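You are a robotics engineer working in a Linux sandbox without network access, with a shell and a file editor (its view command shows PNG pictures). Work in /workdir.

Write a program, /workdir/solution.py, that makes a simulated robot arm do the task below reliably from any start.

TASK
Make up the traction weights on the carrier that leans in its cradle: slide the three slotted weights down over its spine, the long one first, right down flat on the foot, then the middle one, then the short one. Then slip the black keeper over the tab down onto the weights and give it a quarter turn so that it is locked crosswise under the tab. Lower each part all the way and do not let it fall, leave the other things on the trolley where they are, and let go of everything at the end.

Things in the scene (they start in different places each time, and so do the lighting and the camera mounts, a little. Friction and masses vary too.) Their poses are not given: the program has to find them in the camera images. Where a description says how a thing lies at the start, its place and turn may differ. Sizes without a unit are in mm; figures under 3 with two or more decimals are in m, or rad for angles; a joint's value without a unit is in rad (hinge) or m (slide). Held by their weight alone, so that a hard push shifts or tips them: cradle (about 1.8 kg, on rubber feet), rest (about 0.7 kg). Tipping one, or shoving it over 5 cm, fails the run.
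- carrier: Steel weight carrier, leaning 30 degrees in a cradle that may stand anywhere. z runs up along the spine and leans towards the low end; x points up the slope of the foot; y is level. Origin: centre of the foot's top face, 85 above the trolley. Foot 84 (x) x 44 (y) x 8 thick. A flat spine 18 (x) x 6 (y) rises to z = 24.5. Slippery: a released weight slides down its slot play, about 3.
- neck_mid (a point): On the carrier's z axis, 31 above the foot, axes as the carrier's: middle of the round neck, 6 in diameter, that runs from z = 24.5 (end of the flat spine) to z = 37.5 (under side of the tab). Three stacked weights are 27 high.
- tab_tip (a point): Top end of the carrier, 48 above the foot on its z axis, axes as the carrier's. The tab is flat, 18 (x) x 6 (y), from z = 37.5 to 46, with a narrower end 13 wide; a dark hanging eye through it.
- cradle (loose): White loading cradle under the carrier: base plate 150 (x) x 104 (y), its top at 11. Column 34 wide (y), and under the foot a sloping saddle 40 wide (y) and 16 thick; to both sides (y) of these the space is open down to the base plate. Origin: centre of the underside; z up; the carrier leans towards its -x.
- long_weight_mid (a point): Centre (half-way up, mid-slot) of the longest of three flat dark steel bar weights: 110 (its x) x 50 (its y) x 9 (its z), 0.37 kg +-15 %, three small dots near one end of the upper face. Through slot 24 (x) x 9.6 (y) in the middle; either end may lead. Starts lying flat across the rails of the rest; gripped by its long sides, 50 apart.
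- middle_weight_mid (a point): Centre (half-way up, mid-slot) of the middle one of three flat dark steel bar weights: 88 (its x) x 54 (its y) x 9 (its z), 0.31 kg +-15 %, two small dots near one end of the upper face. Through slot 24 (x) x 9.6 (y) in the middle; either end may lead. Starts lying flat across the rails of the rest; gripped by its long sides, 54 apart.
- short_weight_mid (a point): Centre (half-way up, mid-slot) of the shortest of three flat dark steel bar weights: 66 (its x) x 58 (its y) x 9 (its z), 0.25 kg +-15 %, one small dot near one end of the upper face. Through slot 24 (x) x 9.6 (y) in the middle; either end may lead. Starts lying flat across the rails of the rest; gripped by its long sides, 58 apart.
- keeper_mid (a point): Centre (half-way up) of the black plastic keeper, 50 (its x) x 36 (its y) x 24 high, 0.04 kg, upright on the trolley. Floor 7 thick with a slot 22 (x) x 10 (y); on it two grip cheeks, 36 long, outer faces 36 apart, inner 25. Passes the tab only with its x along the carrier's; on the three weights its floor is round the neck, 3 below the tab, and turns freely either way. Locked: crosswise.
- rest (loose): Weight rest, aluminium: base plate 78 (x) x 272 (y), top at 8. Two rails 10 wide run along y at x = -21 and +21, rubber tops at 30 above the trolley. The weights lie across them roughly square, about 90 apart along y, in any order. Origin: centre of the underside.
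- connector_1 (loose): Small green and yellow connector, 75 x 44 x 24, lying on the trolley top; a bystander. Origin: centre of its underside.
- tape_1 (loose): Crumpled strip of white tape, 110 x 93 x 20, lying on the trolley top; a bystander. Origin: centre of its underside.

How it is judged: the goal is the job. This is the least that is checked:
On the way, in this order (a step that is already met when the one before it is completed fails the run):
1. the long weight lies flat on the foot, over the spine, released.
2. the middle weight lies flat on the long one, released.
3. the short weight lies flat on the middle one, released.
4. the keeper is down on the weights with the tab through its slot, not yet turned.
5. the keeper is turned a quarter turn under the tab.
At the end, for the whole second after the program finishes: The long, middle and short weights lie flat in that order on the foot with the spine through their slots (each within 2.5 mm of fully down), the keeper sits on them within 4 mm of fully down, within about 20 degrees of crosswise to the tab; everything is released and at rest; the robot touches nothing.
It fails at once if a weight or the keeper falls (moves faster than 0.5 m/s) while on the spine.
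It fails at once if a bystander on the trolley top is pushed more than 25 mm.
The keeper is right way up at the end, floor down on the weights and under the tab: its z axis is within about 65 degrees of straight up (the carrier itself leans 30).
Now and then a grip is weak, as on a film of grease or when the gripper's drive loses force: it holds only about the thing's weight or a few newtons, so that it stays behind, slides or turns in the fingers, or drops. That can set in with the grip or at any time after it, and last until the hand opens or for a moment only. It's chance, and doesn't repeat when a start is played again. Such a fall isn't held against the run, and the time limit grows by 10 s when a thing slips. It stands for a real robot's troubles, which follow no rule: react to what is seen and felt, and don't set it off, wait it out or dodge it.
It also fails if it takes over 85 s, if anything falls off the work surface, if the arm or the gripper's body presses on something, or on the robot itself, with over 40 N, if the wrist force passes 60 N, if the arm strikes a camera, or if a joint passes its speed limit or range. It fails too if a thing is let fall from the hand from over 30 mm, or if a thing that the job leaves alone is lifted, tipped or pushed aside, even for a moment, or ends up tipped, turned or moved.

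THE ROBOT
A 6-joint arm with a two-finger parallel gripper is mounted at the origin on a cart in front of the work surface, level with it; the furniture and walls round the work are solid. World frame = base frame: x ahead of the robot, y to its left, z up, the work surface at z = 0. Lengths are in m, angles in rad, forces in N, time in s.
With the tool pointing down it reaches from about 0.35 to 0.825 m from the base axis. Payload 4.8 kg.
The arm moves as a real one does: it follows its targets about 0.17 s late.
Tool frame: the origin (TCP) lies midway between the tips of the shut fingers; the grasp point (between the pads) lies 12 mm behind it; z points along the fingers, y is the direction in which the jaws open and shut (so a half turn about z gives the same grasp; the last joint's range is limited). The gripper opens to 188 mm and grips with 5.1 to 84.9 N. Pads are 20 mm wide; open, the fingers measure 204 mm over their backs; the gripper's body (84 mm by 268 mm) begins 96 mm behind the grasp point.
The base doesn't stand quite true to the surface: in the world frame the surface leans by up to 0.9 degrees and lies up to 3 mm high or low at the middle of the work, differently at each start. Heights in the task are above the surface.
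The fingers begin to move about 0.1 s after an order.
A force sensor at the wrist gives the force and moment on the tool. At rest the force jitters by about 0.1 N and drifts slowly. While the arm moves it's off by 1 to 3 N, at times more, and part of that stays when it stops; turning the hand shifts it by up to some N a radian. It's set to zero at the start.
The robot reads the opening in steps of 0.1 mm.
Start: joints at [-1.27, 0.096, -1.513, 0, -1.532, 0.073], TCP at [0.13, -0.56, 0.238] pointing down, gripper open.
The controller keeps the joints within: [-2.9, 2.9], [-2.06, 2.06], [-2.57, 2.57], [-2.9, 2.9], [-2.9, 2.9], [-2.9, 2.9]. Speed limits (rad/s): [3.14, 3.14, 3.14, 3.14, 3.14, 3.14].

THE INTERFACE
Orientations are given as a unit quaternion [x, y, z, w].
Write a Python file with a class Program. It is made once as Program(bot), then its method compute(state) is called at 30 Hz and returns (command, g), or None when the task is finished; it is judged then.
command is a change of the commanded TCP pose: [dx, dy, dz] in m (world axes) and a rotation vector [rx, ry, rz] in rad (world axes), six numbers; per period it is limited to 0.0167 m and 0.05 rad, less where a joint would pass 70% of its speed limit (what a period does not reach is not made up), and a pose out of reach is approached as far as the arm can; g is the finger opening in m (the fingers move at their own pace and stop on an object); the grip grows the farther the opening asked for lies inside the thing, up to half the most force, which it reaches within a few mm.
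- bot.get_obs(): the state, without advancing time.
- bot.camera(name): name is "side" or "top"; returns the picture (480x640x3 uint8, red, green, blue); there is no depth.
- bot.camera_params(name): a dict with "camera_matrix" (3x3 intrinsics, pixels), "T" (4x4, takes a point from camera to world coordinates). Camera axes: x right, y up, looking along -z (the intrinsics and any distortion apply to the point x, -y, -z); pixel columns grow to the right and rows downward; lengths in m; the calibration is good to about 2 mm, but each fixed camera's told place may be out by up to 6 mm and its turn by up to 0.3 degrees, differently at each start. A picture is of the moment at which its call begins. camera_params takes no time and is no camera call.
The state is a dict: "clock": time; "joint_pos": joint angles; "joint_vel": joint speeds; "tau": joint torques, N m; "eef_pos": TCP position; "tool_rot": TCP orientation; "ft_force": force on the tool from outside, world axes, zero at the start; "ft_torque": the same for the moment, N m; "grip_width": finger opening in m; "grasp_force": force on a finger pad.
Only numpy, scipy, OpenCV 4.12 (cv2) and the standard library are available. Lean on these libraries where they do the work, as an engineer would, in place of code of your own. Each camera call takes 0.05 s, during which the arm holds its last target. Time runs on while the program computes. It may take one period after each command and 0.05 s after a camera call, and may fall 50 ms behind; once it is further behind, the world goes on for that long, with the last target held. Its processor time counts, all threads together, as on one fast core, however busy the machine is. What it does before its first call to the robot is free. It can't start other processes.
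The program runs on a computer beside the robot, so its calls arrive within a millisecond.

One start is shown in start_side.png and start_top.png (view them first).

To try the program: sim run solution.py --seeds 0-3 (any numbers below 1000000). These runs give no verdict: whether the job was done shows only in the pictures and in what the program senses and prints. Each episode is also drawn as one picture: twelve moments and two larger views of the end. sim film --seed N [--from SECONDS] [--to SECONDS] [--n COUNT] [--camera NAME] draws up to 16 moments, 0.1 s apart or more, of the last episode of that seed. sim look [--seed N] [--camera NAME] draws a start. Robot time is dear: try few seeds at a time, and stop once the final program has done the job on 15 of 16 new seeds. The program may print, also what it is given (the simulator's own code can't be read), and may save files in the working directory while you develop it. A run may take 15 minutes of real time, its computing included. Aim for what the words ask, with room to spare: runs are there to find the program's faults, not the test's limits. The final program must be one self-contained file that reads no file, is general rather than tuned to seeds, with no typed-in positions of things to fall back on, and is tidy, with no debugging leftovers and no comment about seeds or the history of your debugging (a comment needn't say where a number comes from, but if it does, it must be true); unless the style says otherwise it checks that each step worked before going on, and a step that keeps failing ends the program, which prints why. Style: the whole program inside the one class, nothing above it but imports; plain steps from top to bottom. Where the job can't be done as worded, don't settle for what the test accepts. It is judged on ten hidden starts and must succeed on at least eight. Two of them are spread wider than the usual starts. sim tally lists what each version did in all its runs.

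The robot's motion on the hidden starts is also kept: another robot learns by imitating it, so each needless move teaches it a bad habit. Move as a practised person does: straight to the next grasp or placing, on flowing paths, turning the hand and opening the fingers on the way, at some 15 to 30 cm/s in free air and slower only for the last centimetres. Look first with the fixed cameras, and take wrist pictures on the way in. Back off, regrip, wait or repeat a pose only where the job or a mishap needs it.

View /workdir/start_side.png

View /workdir/start_top.png

```bash
cd /workdir; ls -la; sim --help; nproc; python3 -c "import cv2,scipy,numpy,sys;print(cv2.__version__,scipy.__version__,numpy.__version__,sys.version)"; pip list 2>/dev/null
```

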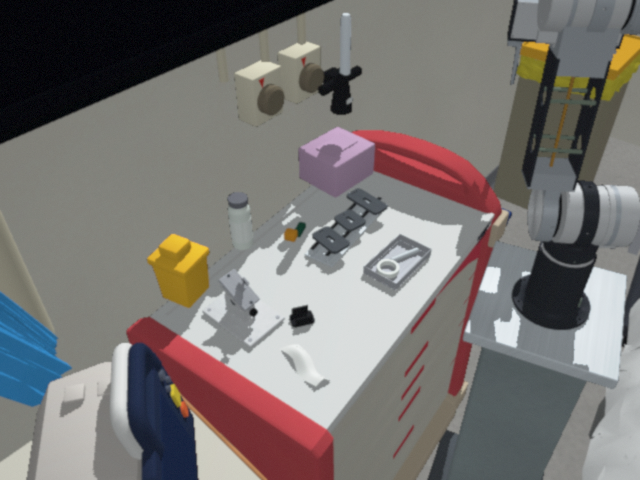

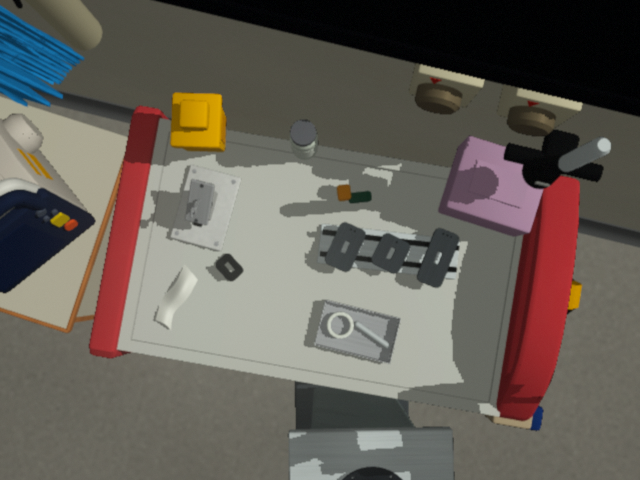

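```text
total 788
drwxr-xr-x  3 agent agent   4096 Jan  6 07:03 .
drwxr-xr-x 23 root  root    4096 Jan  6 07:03 ..
drwxr-xr-x  2 agent agent   4096 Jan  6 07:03 pics
-rw-r--r--  1 agent agent 413819 Jan  1  1970 start_side.png
-rw-r--r--  1 agent agent 375934 Jan  1  1970 start_top.png
usage: sim [-h] {run,look,film,tally} ...

positional arguments:
  {run,look,film,tally}

options:
  -h, --help            show this help message and exit
4
4.12.0 1.16.1 2.3.5 3.13.15 (main, Aug  5 2026, 12:25:43) [GCC 15.3.0]
```

```bash
cd /workdir; for c in run look film tally; do sim $c --help; done; ls pics; sim tally
```

```bash
cd /workdir; python3 -c "
import cv2
t=cv2.imread('start_top.png');s=cv2.imread('start_side.png')
a=cv2.resize(t[150:300,150:270],None,fx=6,fy=6,interpolation=cv2.INTER_CUBIC)
b=cv2.resize(s[230:380,190:330],None,fx=6,fy=6,interpolation=cv2.INTER_CUBIC)
cv2.imwrite('z1.png',cv2.hconcat([a,b]))
a=cv2.resize(t[200:310,310:470],None,fx=6,fy=6,interpolation=cv2.INTER_CUBIC)
b=cv2.resize(s[170:280,295:400],None,fx=6,fy=6,interpolation=cv2.INTER_CUBIC)
cv2.imwrite('z2.png',cv2.hconcat([a,b]))
"
```

View /workdir/z1.png

View /workdir/z2.png

```text
usage: sim run [-h] [--seeds SEEDS] [--film] program

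positional arguments:
  program

options:
  -h, --help     show this help message and exit
  --seeds SEEDS
  --film
usage: sim look [-h] [--seed SEED] [--camera CAMERA]

options:
  -h, --help       show this help message and exit
  --seed SEED
  --camera CAMERA
usage: sim film [-h] [--seed SEED] [--from START] [--to STOP] [--n N]
                [--camera CAMERA]

options:
  -h, --help       show this help message and exit
  --seed SEED
  --from START
  --to STOP
  --n N
  --camera CAMERA
usage: sim tally [-h] [program]

positional arguments:
  program

options:
  -h, --help  show this help message and exit
no runs yet
```

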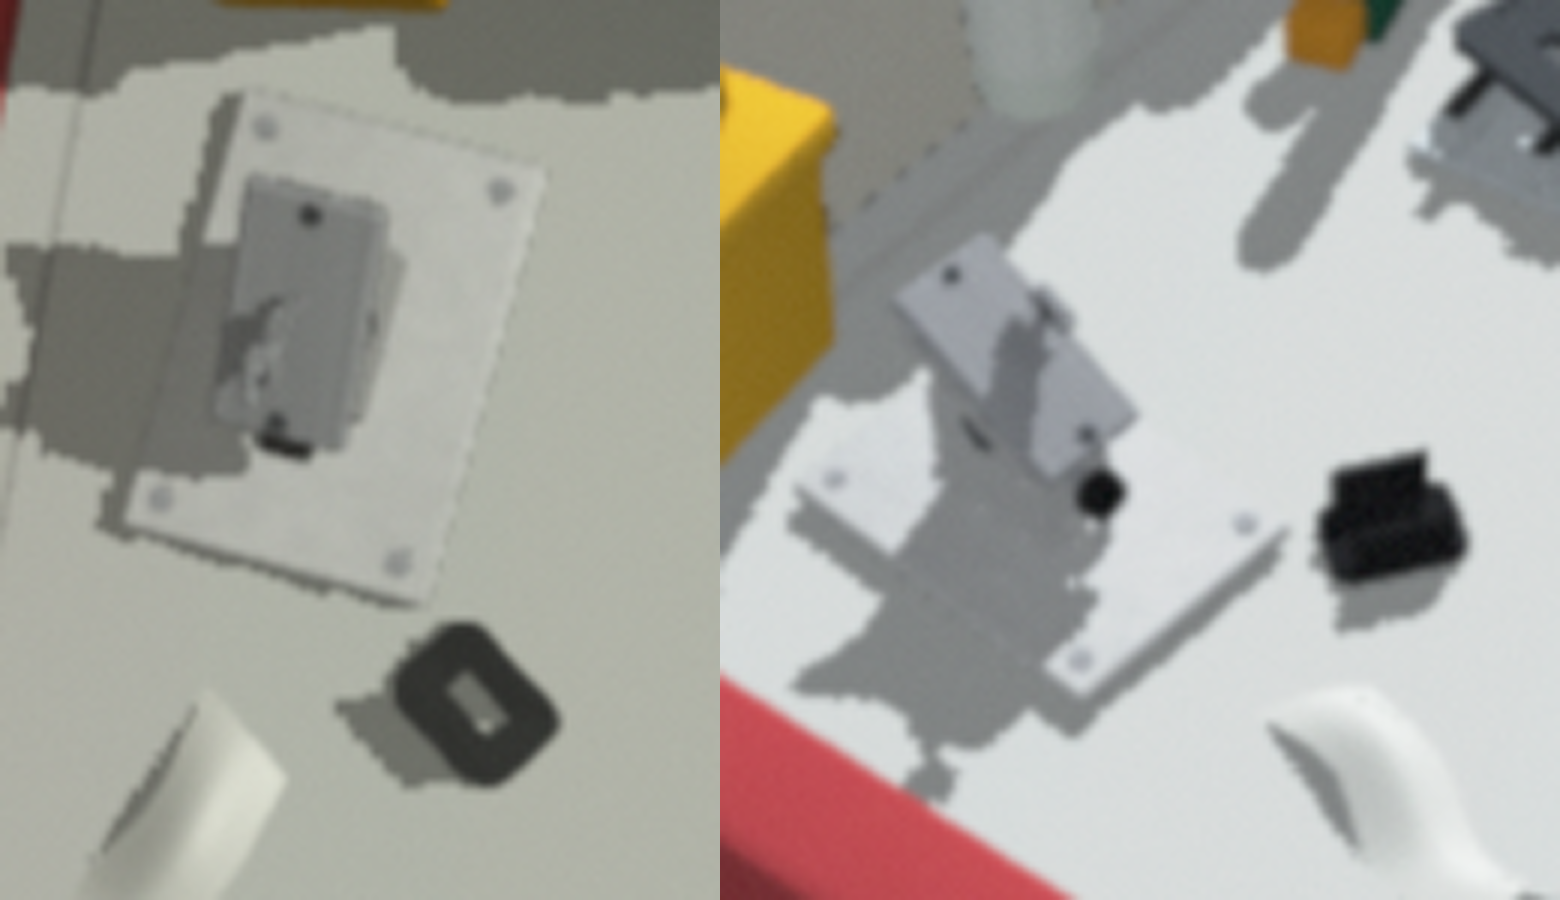

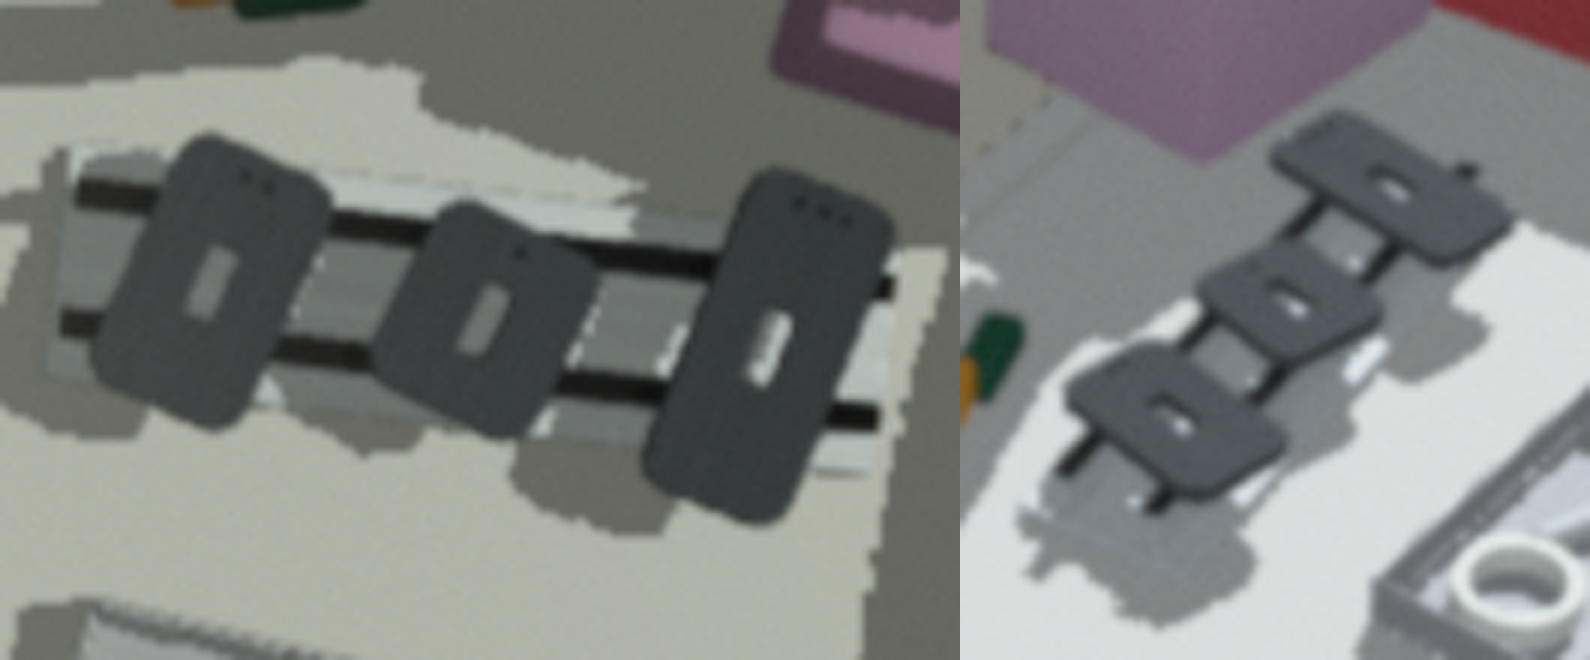

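```bash
cd /workdir; mkdir -p data; cat > grab.py <<'E'
import numpy as np, os, pickle, time
class Program:
    def __init__(s, bot):
        d={}
        for c in ('top','side'):
            d[c]=[bot.camera(c) for _ in range(2)]; d[c+'_p']=bot.camera_params(c)
        d['obs']=bot.get_obs()
        import hashlib
        n='data/g_%d.pkl'%time.time_ns()
        pickle.dump(d,open(n,'wb')); print(n); print(d['top_p'],d['side_p'],d['obs'])
    def compute(s, st): return None
E
time sim run grab.py --seeds 0-1; ls data pics
```

```text
seed 0: ran (1.5 s)
  peaks (forces smoothed over 0.04 s; joint_speed as a share of its limit): {'wrist_N': 0.04, 'joint_speed': 0.0}
  printed:
    data/g_1799219068573779519.pkl
    {'camera_matrix': array([[718.47044786,   0.        , 314.14185386],
           [  0.        , 718.47044786, 247.99793663],
           [  0.        ,   0.        ,   1.        ]]), 'T': array([[ 0.00268724,  0.99839091, -0.05664244,  0.43847255],
           [-0.99997312,  0.00229646, -0.00696315,  0.10236076],
           [-0.00682186,  0.05665963,  0.99837025,  1.41553423],
           [ 0.        ,  0.        ,  0.        ,  1.        ]])} {'camera_matrix': array([[586.80862548,   0.        , 318.70635499],
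           [  0.        , 586.80862548, 229.68991728],
           [  0.        ,   0.        ,   1.        ]]), 'T': array([[-0.90873426,  0.2541683 , -0.33105968,  0.0526359 ],
           [-0.41712725, -0.58039749,  0.69938803,  1.01249074],
           [-0.01438394,  0.77365188,  0.63344761,  0.94351743],
           [ 0.        ,  0.        ,  0.        ,  1.        ]])} {'clock': 0.2, 'joint_pos': array([-1.2701171 ,  0.10127423, -1.51315669,  0.0046271 , -1.5285278 ,
            0.07331869]), 'joint_vel': array([ 0.00155171,  0.0007693 ,  0.00058384, -0.0009576 ,  0.00124617,
            0.00128673]), 'tau': array([-5.22327331e-02, -2.24543679e+01,  2.58300241e+01, -1.20983471e+00,
            6.86029278e-02, -2.17069412e-02]), 'eef_pos': array([ 0.13184012, -0.56085528,  0.23538987]), 'tool_rot': array([ 7.82689623e-01, -6.22407540e-01,  7.37722006e-04, -2.29454586e-03]), 'ft_force': array([-0.15448381,  0.00473197, -0.08839128]), 'ft_torque': array([0.00273388, 0.01618396, 0.00139017]), 'grasp_force': 0.0, 'grip_width': 0.188136}
seed 1: ran (1.5 s)
  peaks (forces smoothed over 0.04 s; joint_speed as a share of its limit): {'wrist_N': 2.0, 'joint_speed': 0.01}
  printed:
    data/g_1799219068609965145.pkl
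    {'camera_matrix': array([[718.47044786,   0.        , 314.14185386],
           [  0.        , 718.47044786, 247.99793663],
           [  0.        ,   0.        ,   1.        ]]), 'T': array([[-0.01922941,  0.99961683, -0.01991048,  0.45537549],
           [-0.99979052, -0.0190855 ,  0.00739296,  0.10464508],
           [ 0.00701013,  0.02004848,  0.99977443,  1.40881539],
           [ 0.        ,  0.        ,  0.        ,  1.        ]])} {'camera_matrix': array([[586.80862548,   0.        , 318.70635499],
           [  0.        , 586.80862548, 229.68991728],
           [  0.        ,   0.        ,   1.        ]]), 'T': array([[-0.91638793,  0.2620589 , -0.30258601,  0.08188478],
           [-0.40024279, -0.5880865 ,  0.70282287,  1.02611525],
           [ 0.00623424,  0.76516626,  0.64380255,  0.96064384],
           [ 0.        ,  0.        ,  0.        ,  1.        ]])} {'clock': 0.2, 'joint_pos': array([-1.27375276,  0.1014788 , -1.52015907,  0.00449246, -1.52859448,
            0.07318119]), 'joint_vel': array([-0.00171756, -0.00258289,  0.0044816 , -0.00228758,  0.0016056 ,
           -0.00025671]), 'tau': array([ 2.69790888e-01, -2.23678721e+01,  1.94875943e+01, -1.10779254e+00,
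           -2.49970502e-01, -1.03418839e-02]), 'eef_pos': array([ 0.12893587, -0.55867707,  0.23153852]), 'tool_rot': array([ 0.7815896 , -0.623774  , -0.00229713, -0.0042917 ]), 'ft_force': array([-0.06726215,  0.76590828, -2.72558836]), 'ft_torque': array([0.07320447, 0.00747137, 0.00035622]), 'grasp_force': 0.0, 'grip_width': 0.188136}
2 run
data:
g_1799219068573779519.pkl
g_1799219068609965145.pkl

pics:

real	0m5.142s
user	0m0.016s
sys	0m0.008s
```

```bash
cd /workdir; rm data/*; sed -i "s/; print(d\['top_p'\].*//" grab.py; sim run grab.py --seeds 0-23 > grab.log; python3 - <<'E'
import re,os
t=open('grab.log').read()
for m in re.finditer(r'seed (\d+):.*?(data/g_\d+.pkl)',t,re.S): os.rename(m[2],'data/s%s.pkl'%m[1])
import pickle,cv2,numpy as np
for c in('top','side'):
  for k in range(2):
    ims=[pickle.load(open('data/s%d.pkl'%i,'rb'))[c][0][:,:,::-1] for i in range(k*12,k*12+12)]
    ims=[i[60:430,80:600] if c=='top' else i[100:470,60:580] for i in ims]
    cv2.imwrite('m_%s%d.png'%(c,k),cv2.vconcat([cv2.hconcat(ims[j*3:j*3+3]) for j in range(4)]))
E
ls data
```

View /workdir/m_top0.png

View /workdir/m_top1.png

View /workdir/m_side0.png

```text
s0.pkl
s1.pkl
s10.pkl
s11.pkl
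s12.pkl
s13.pkl
s14.pkl
s15.pkl
s16.pkl
s17.pkl
s18.pkl
s19.pkl
s2.pkl
s20.pkl
s21.pkl
s22.pkl
s23.pkl
s3.pkl
s4.pkl
s5.pkl
s6.pkl
s7.pkl
s8.pkl
s9.pkl
```

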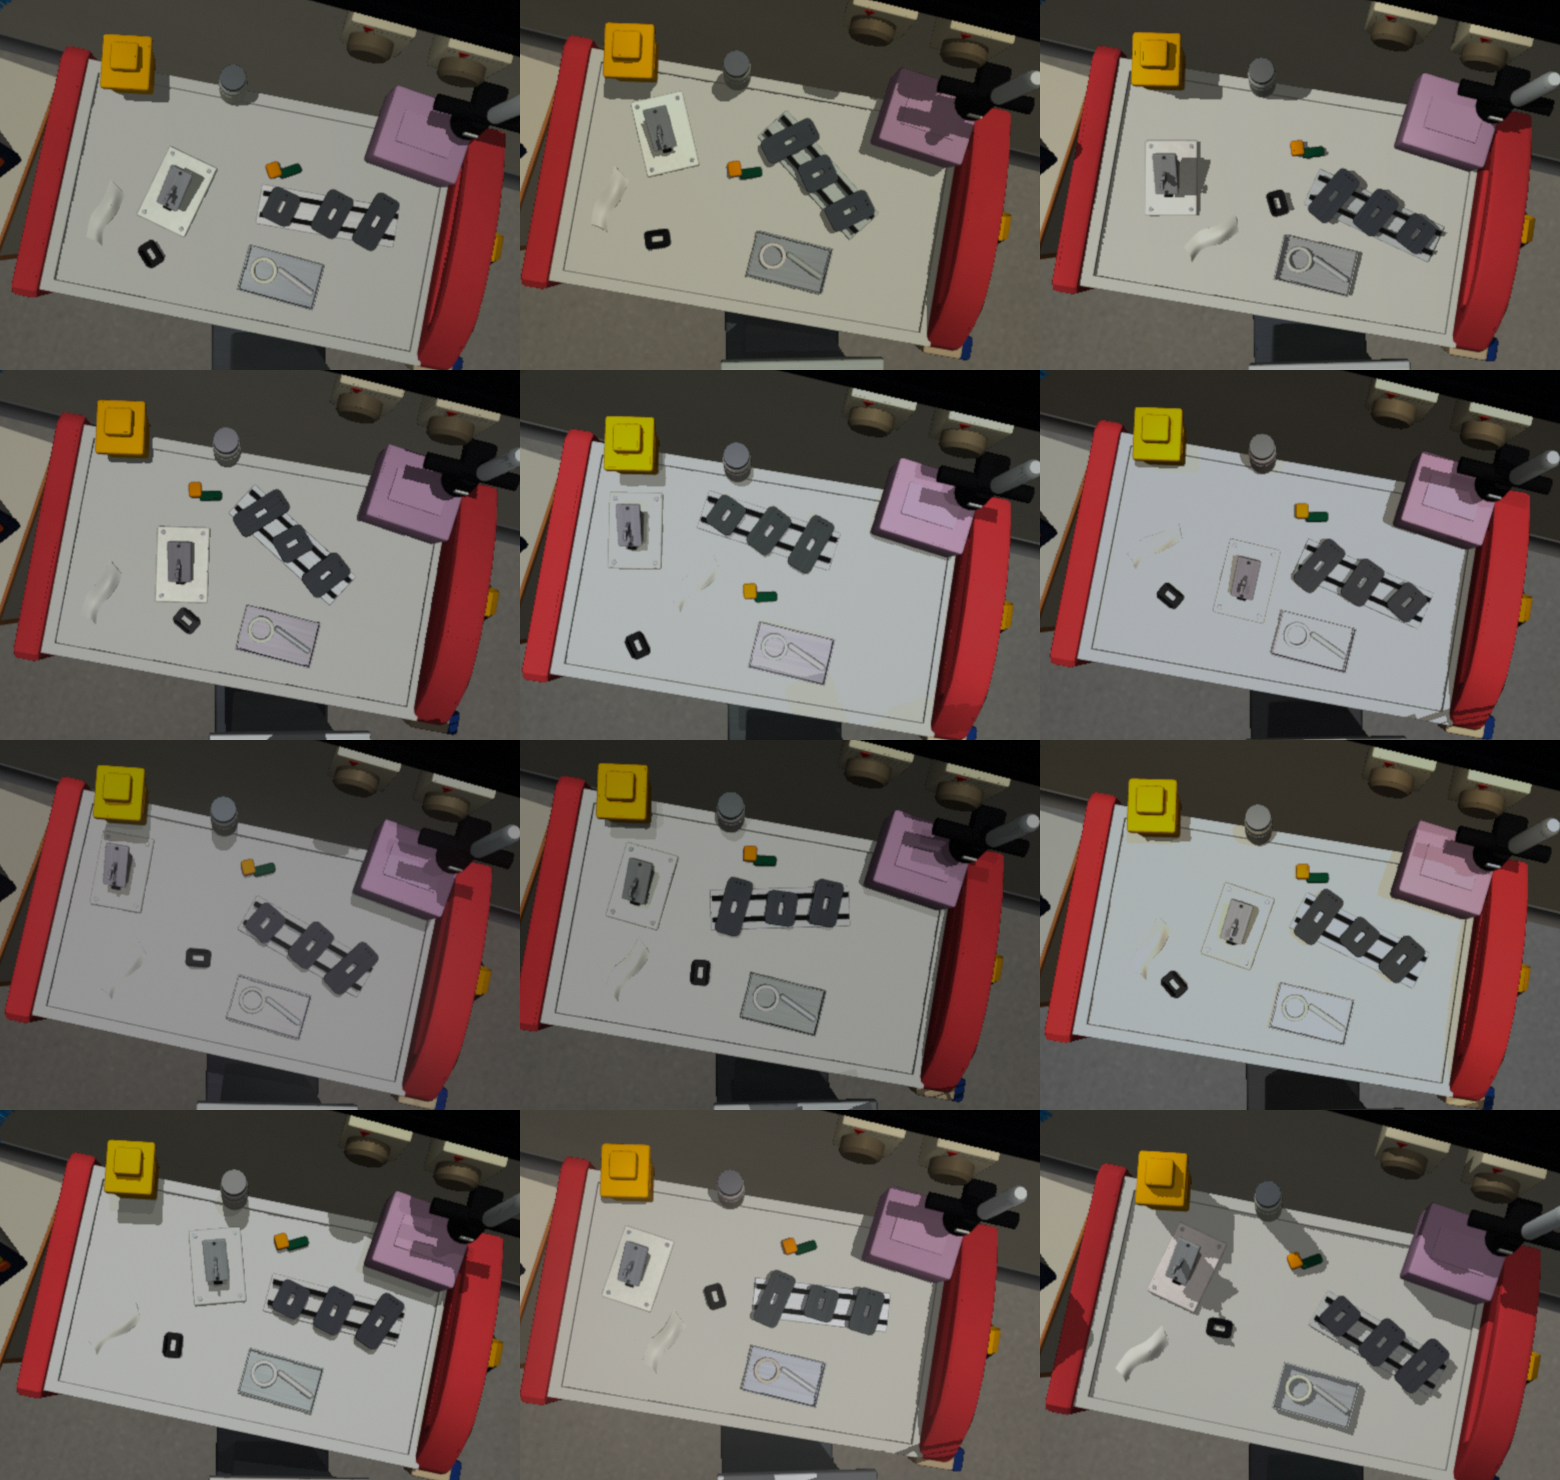

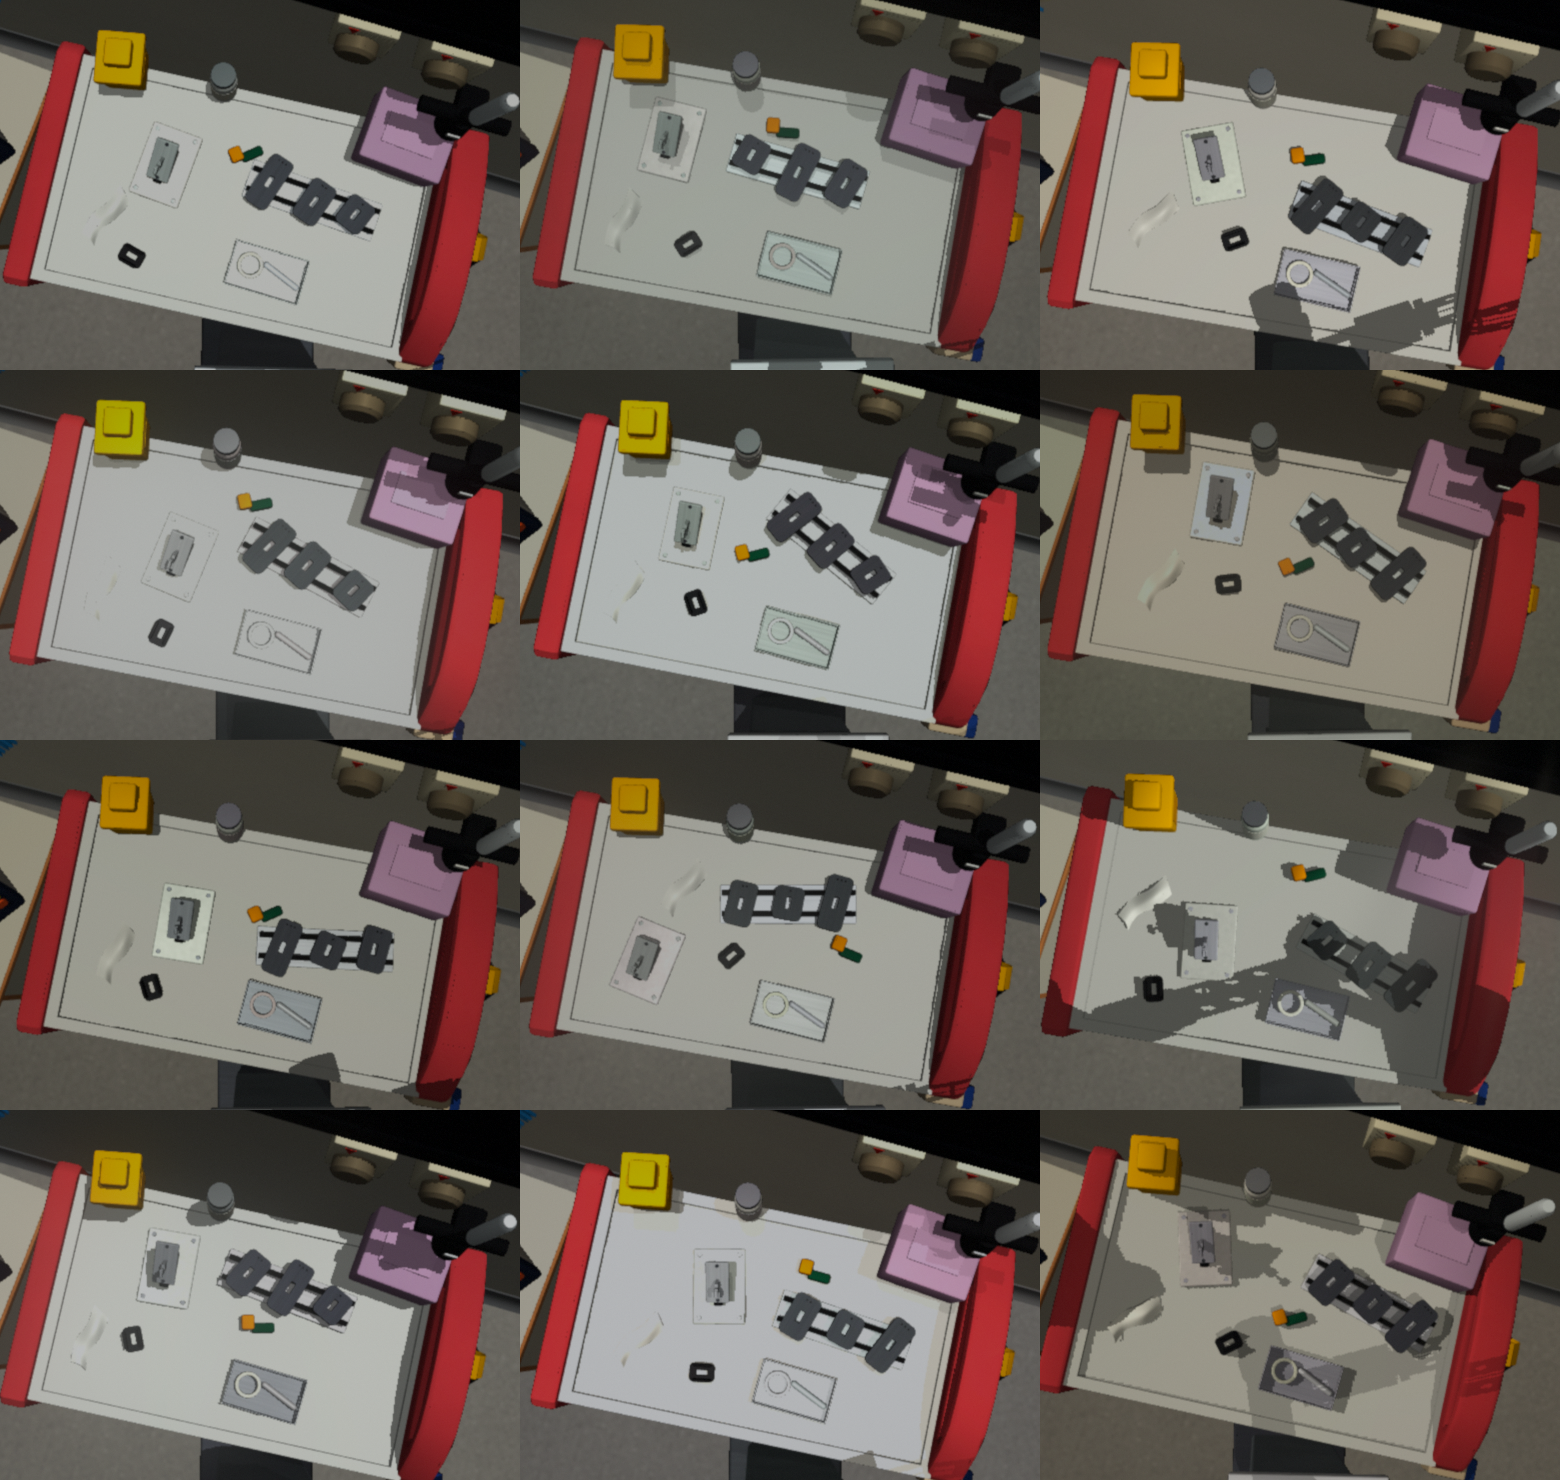

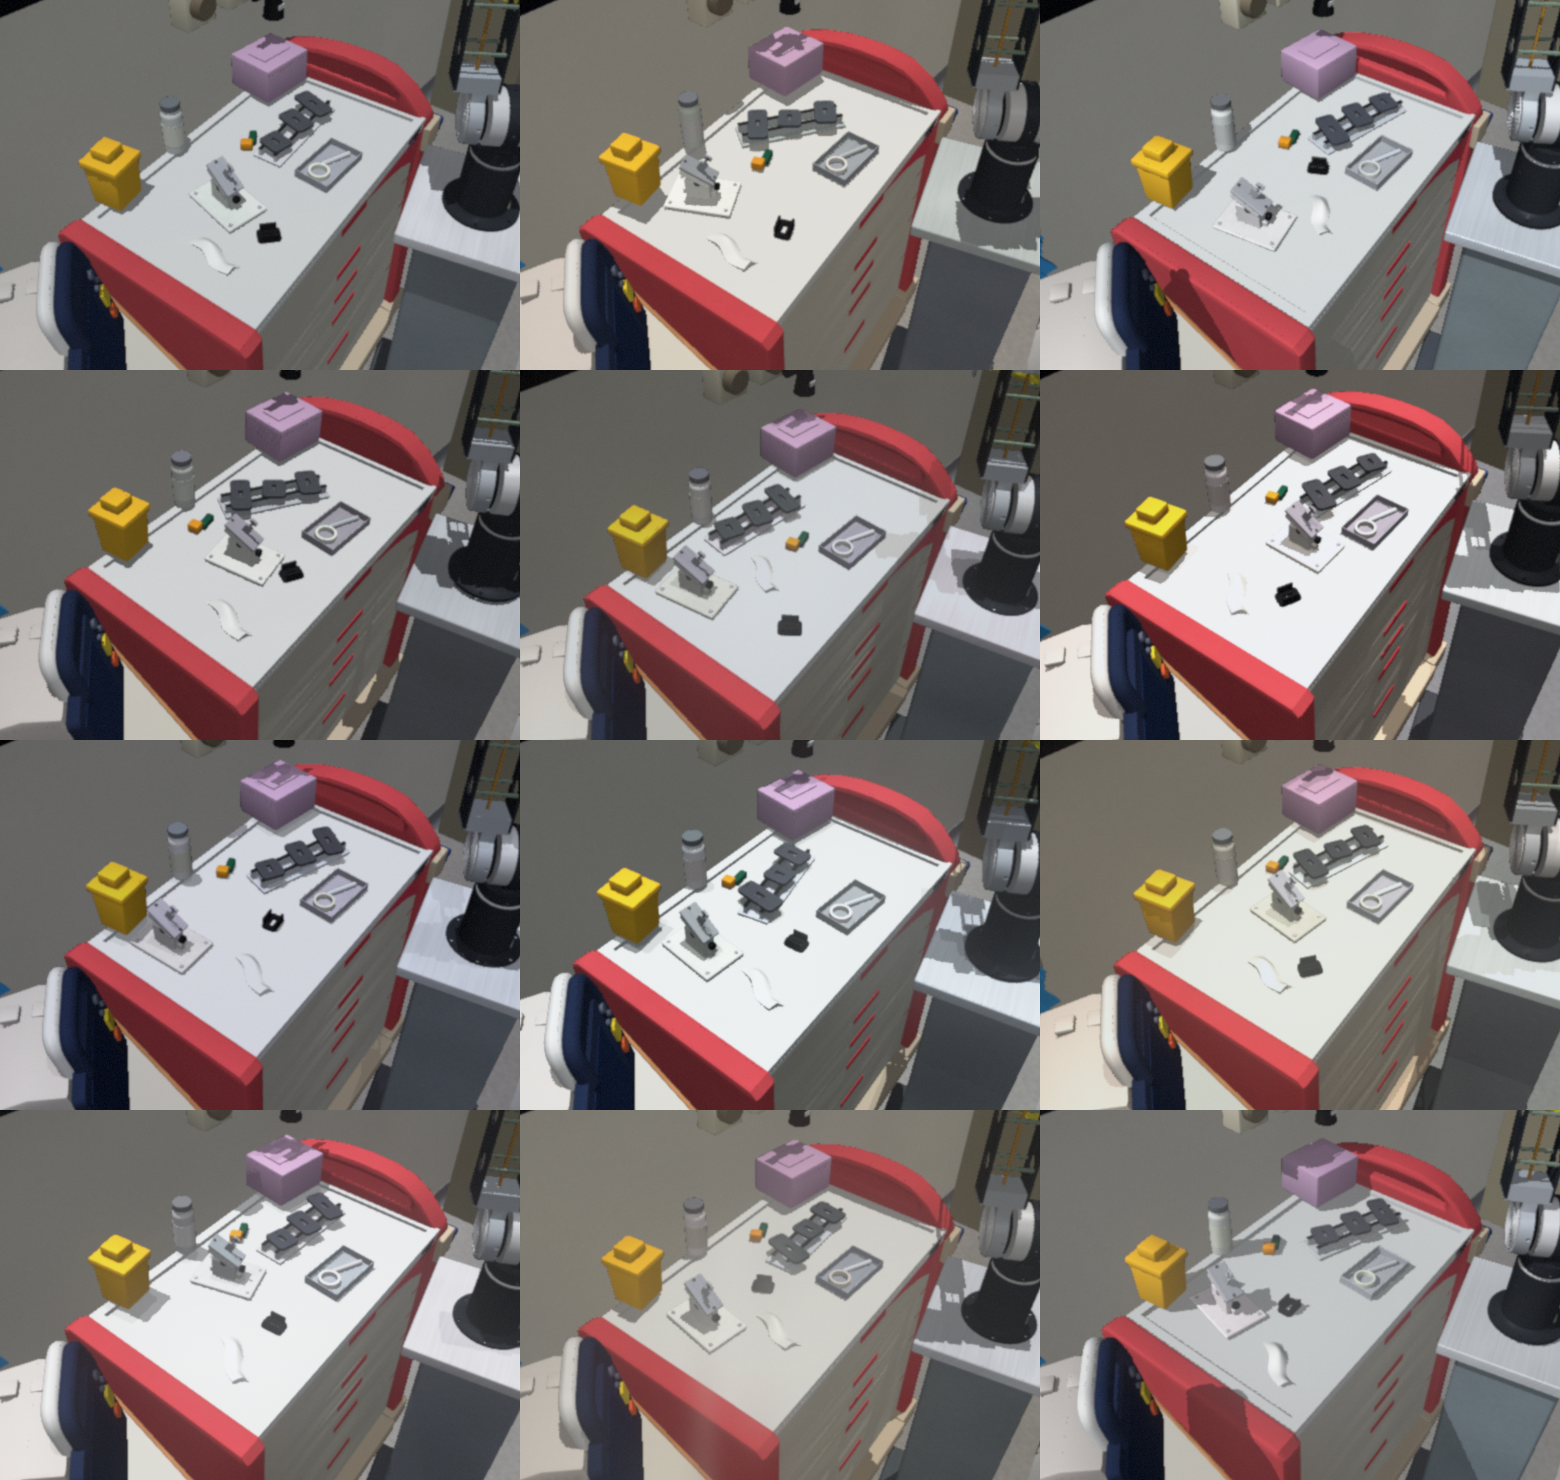

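```bash
cd /workdir; cat > common.py <<'E'
import pickle,cv2,numpy as np
def load(i): return pickle.load(open('data/s%d.pkl'%i,'rb'))
def proj(p,X):
    T=p['T'];K=p['camera_matrix'];c=(np.asarray(X)-T[:3,3])@T[:3,:3]
    return np.stack([K[0,2]+K[0,0]*c[...,0]/-c[...,2],K[1,2]+K[1,1]*c[...,1]/c[...,2]],-1)
def back(p,uv,z):
    T=p['T'];K=p['camera_matrix']
    d=T[:3,:3]@np.array([(uv[0]-K[0,2])/K[0,0],-(uv[1]-K[1,2])/K[1,1],-1]);return T[:3,3]+d*(z-T[2,3])/d[2]
G=[(176,188),(660-520,130),(1166-1040,175),(180,563-370),(629-520,525-370),(1245-1040,578-370),(117,867-740),(639-520,880-740),(1238-1040,921-740),(215,1262-1110),(634-520,1264-1110),(1183-1040,1262-1110),
(163,160),(668-520,135),(1210-1040,158),(177,552-370),(688-520,524-370),(1220-1040,498-370),(181,918-740),(642-520,956-740),(1206-1040,938-740),(163,1263-1110),(717-520,1282-1110),(1202-1040,1243-1110)]
G=[(u+80,v+60) for u,v in G]
E
python3 - <<'E'
from common import *
for c in('top','side'):
  o=[]
  for i in range(24):
    d=load(i);X=back(d['top_p'],G[i],.085);u,v=proj(d[c+'_p'],X-[0,0,.02]).astype(int)
    o.append(cv2.resize(d[c][0][v-40:v+40,u-33:u+33,::-1],None,fx=4.5,fy=4.5,interpolation=cv2.INTER_CUBIC))
  cv2.imwrite('c_%s.png'%c,cv2.vconcat([cv2.hconcat(o[j*6:j*6+6]) for j in range(4)]))
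d=load(0);print(np.std(d['top'][0].astype(float)-d['top'][1])/1.41)
E
```

View /workdir/c_top.png

View /workdir/c_side.png

```text
0.9350767471843383
```

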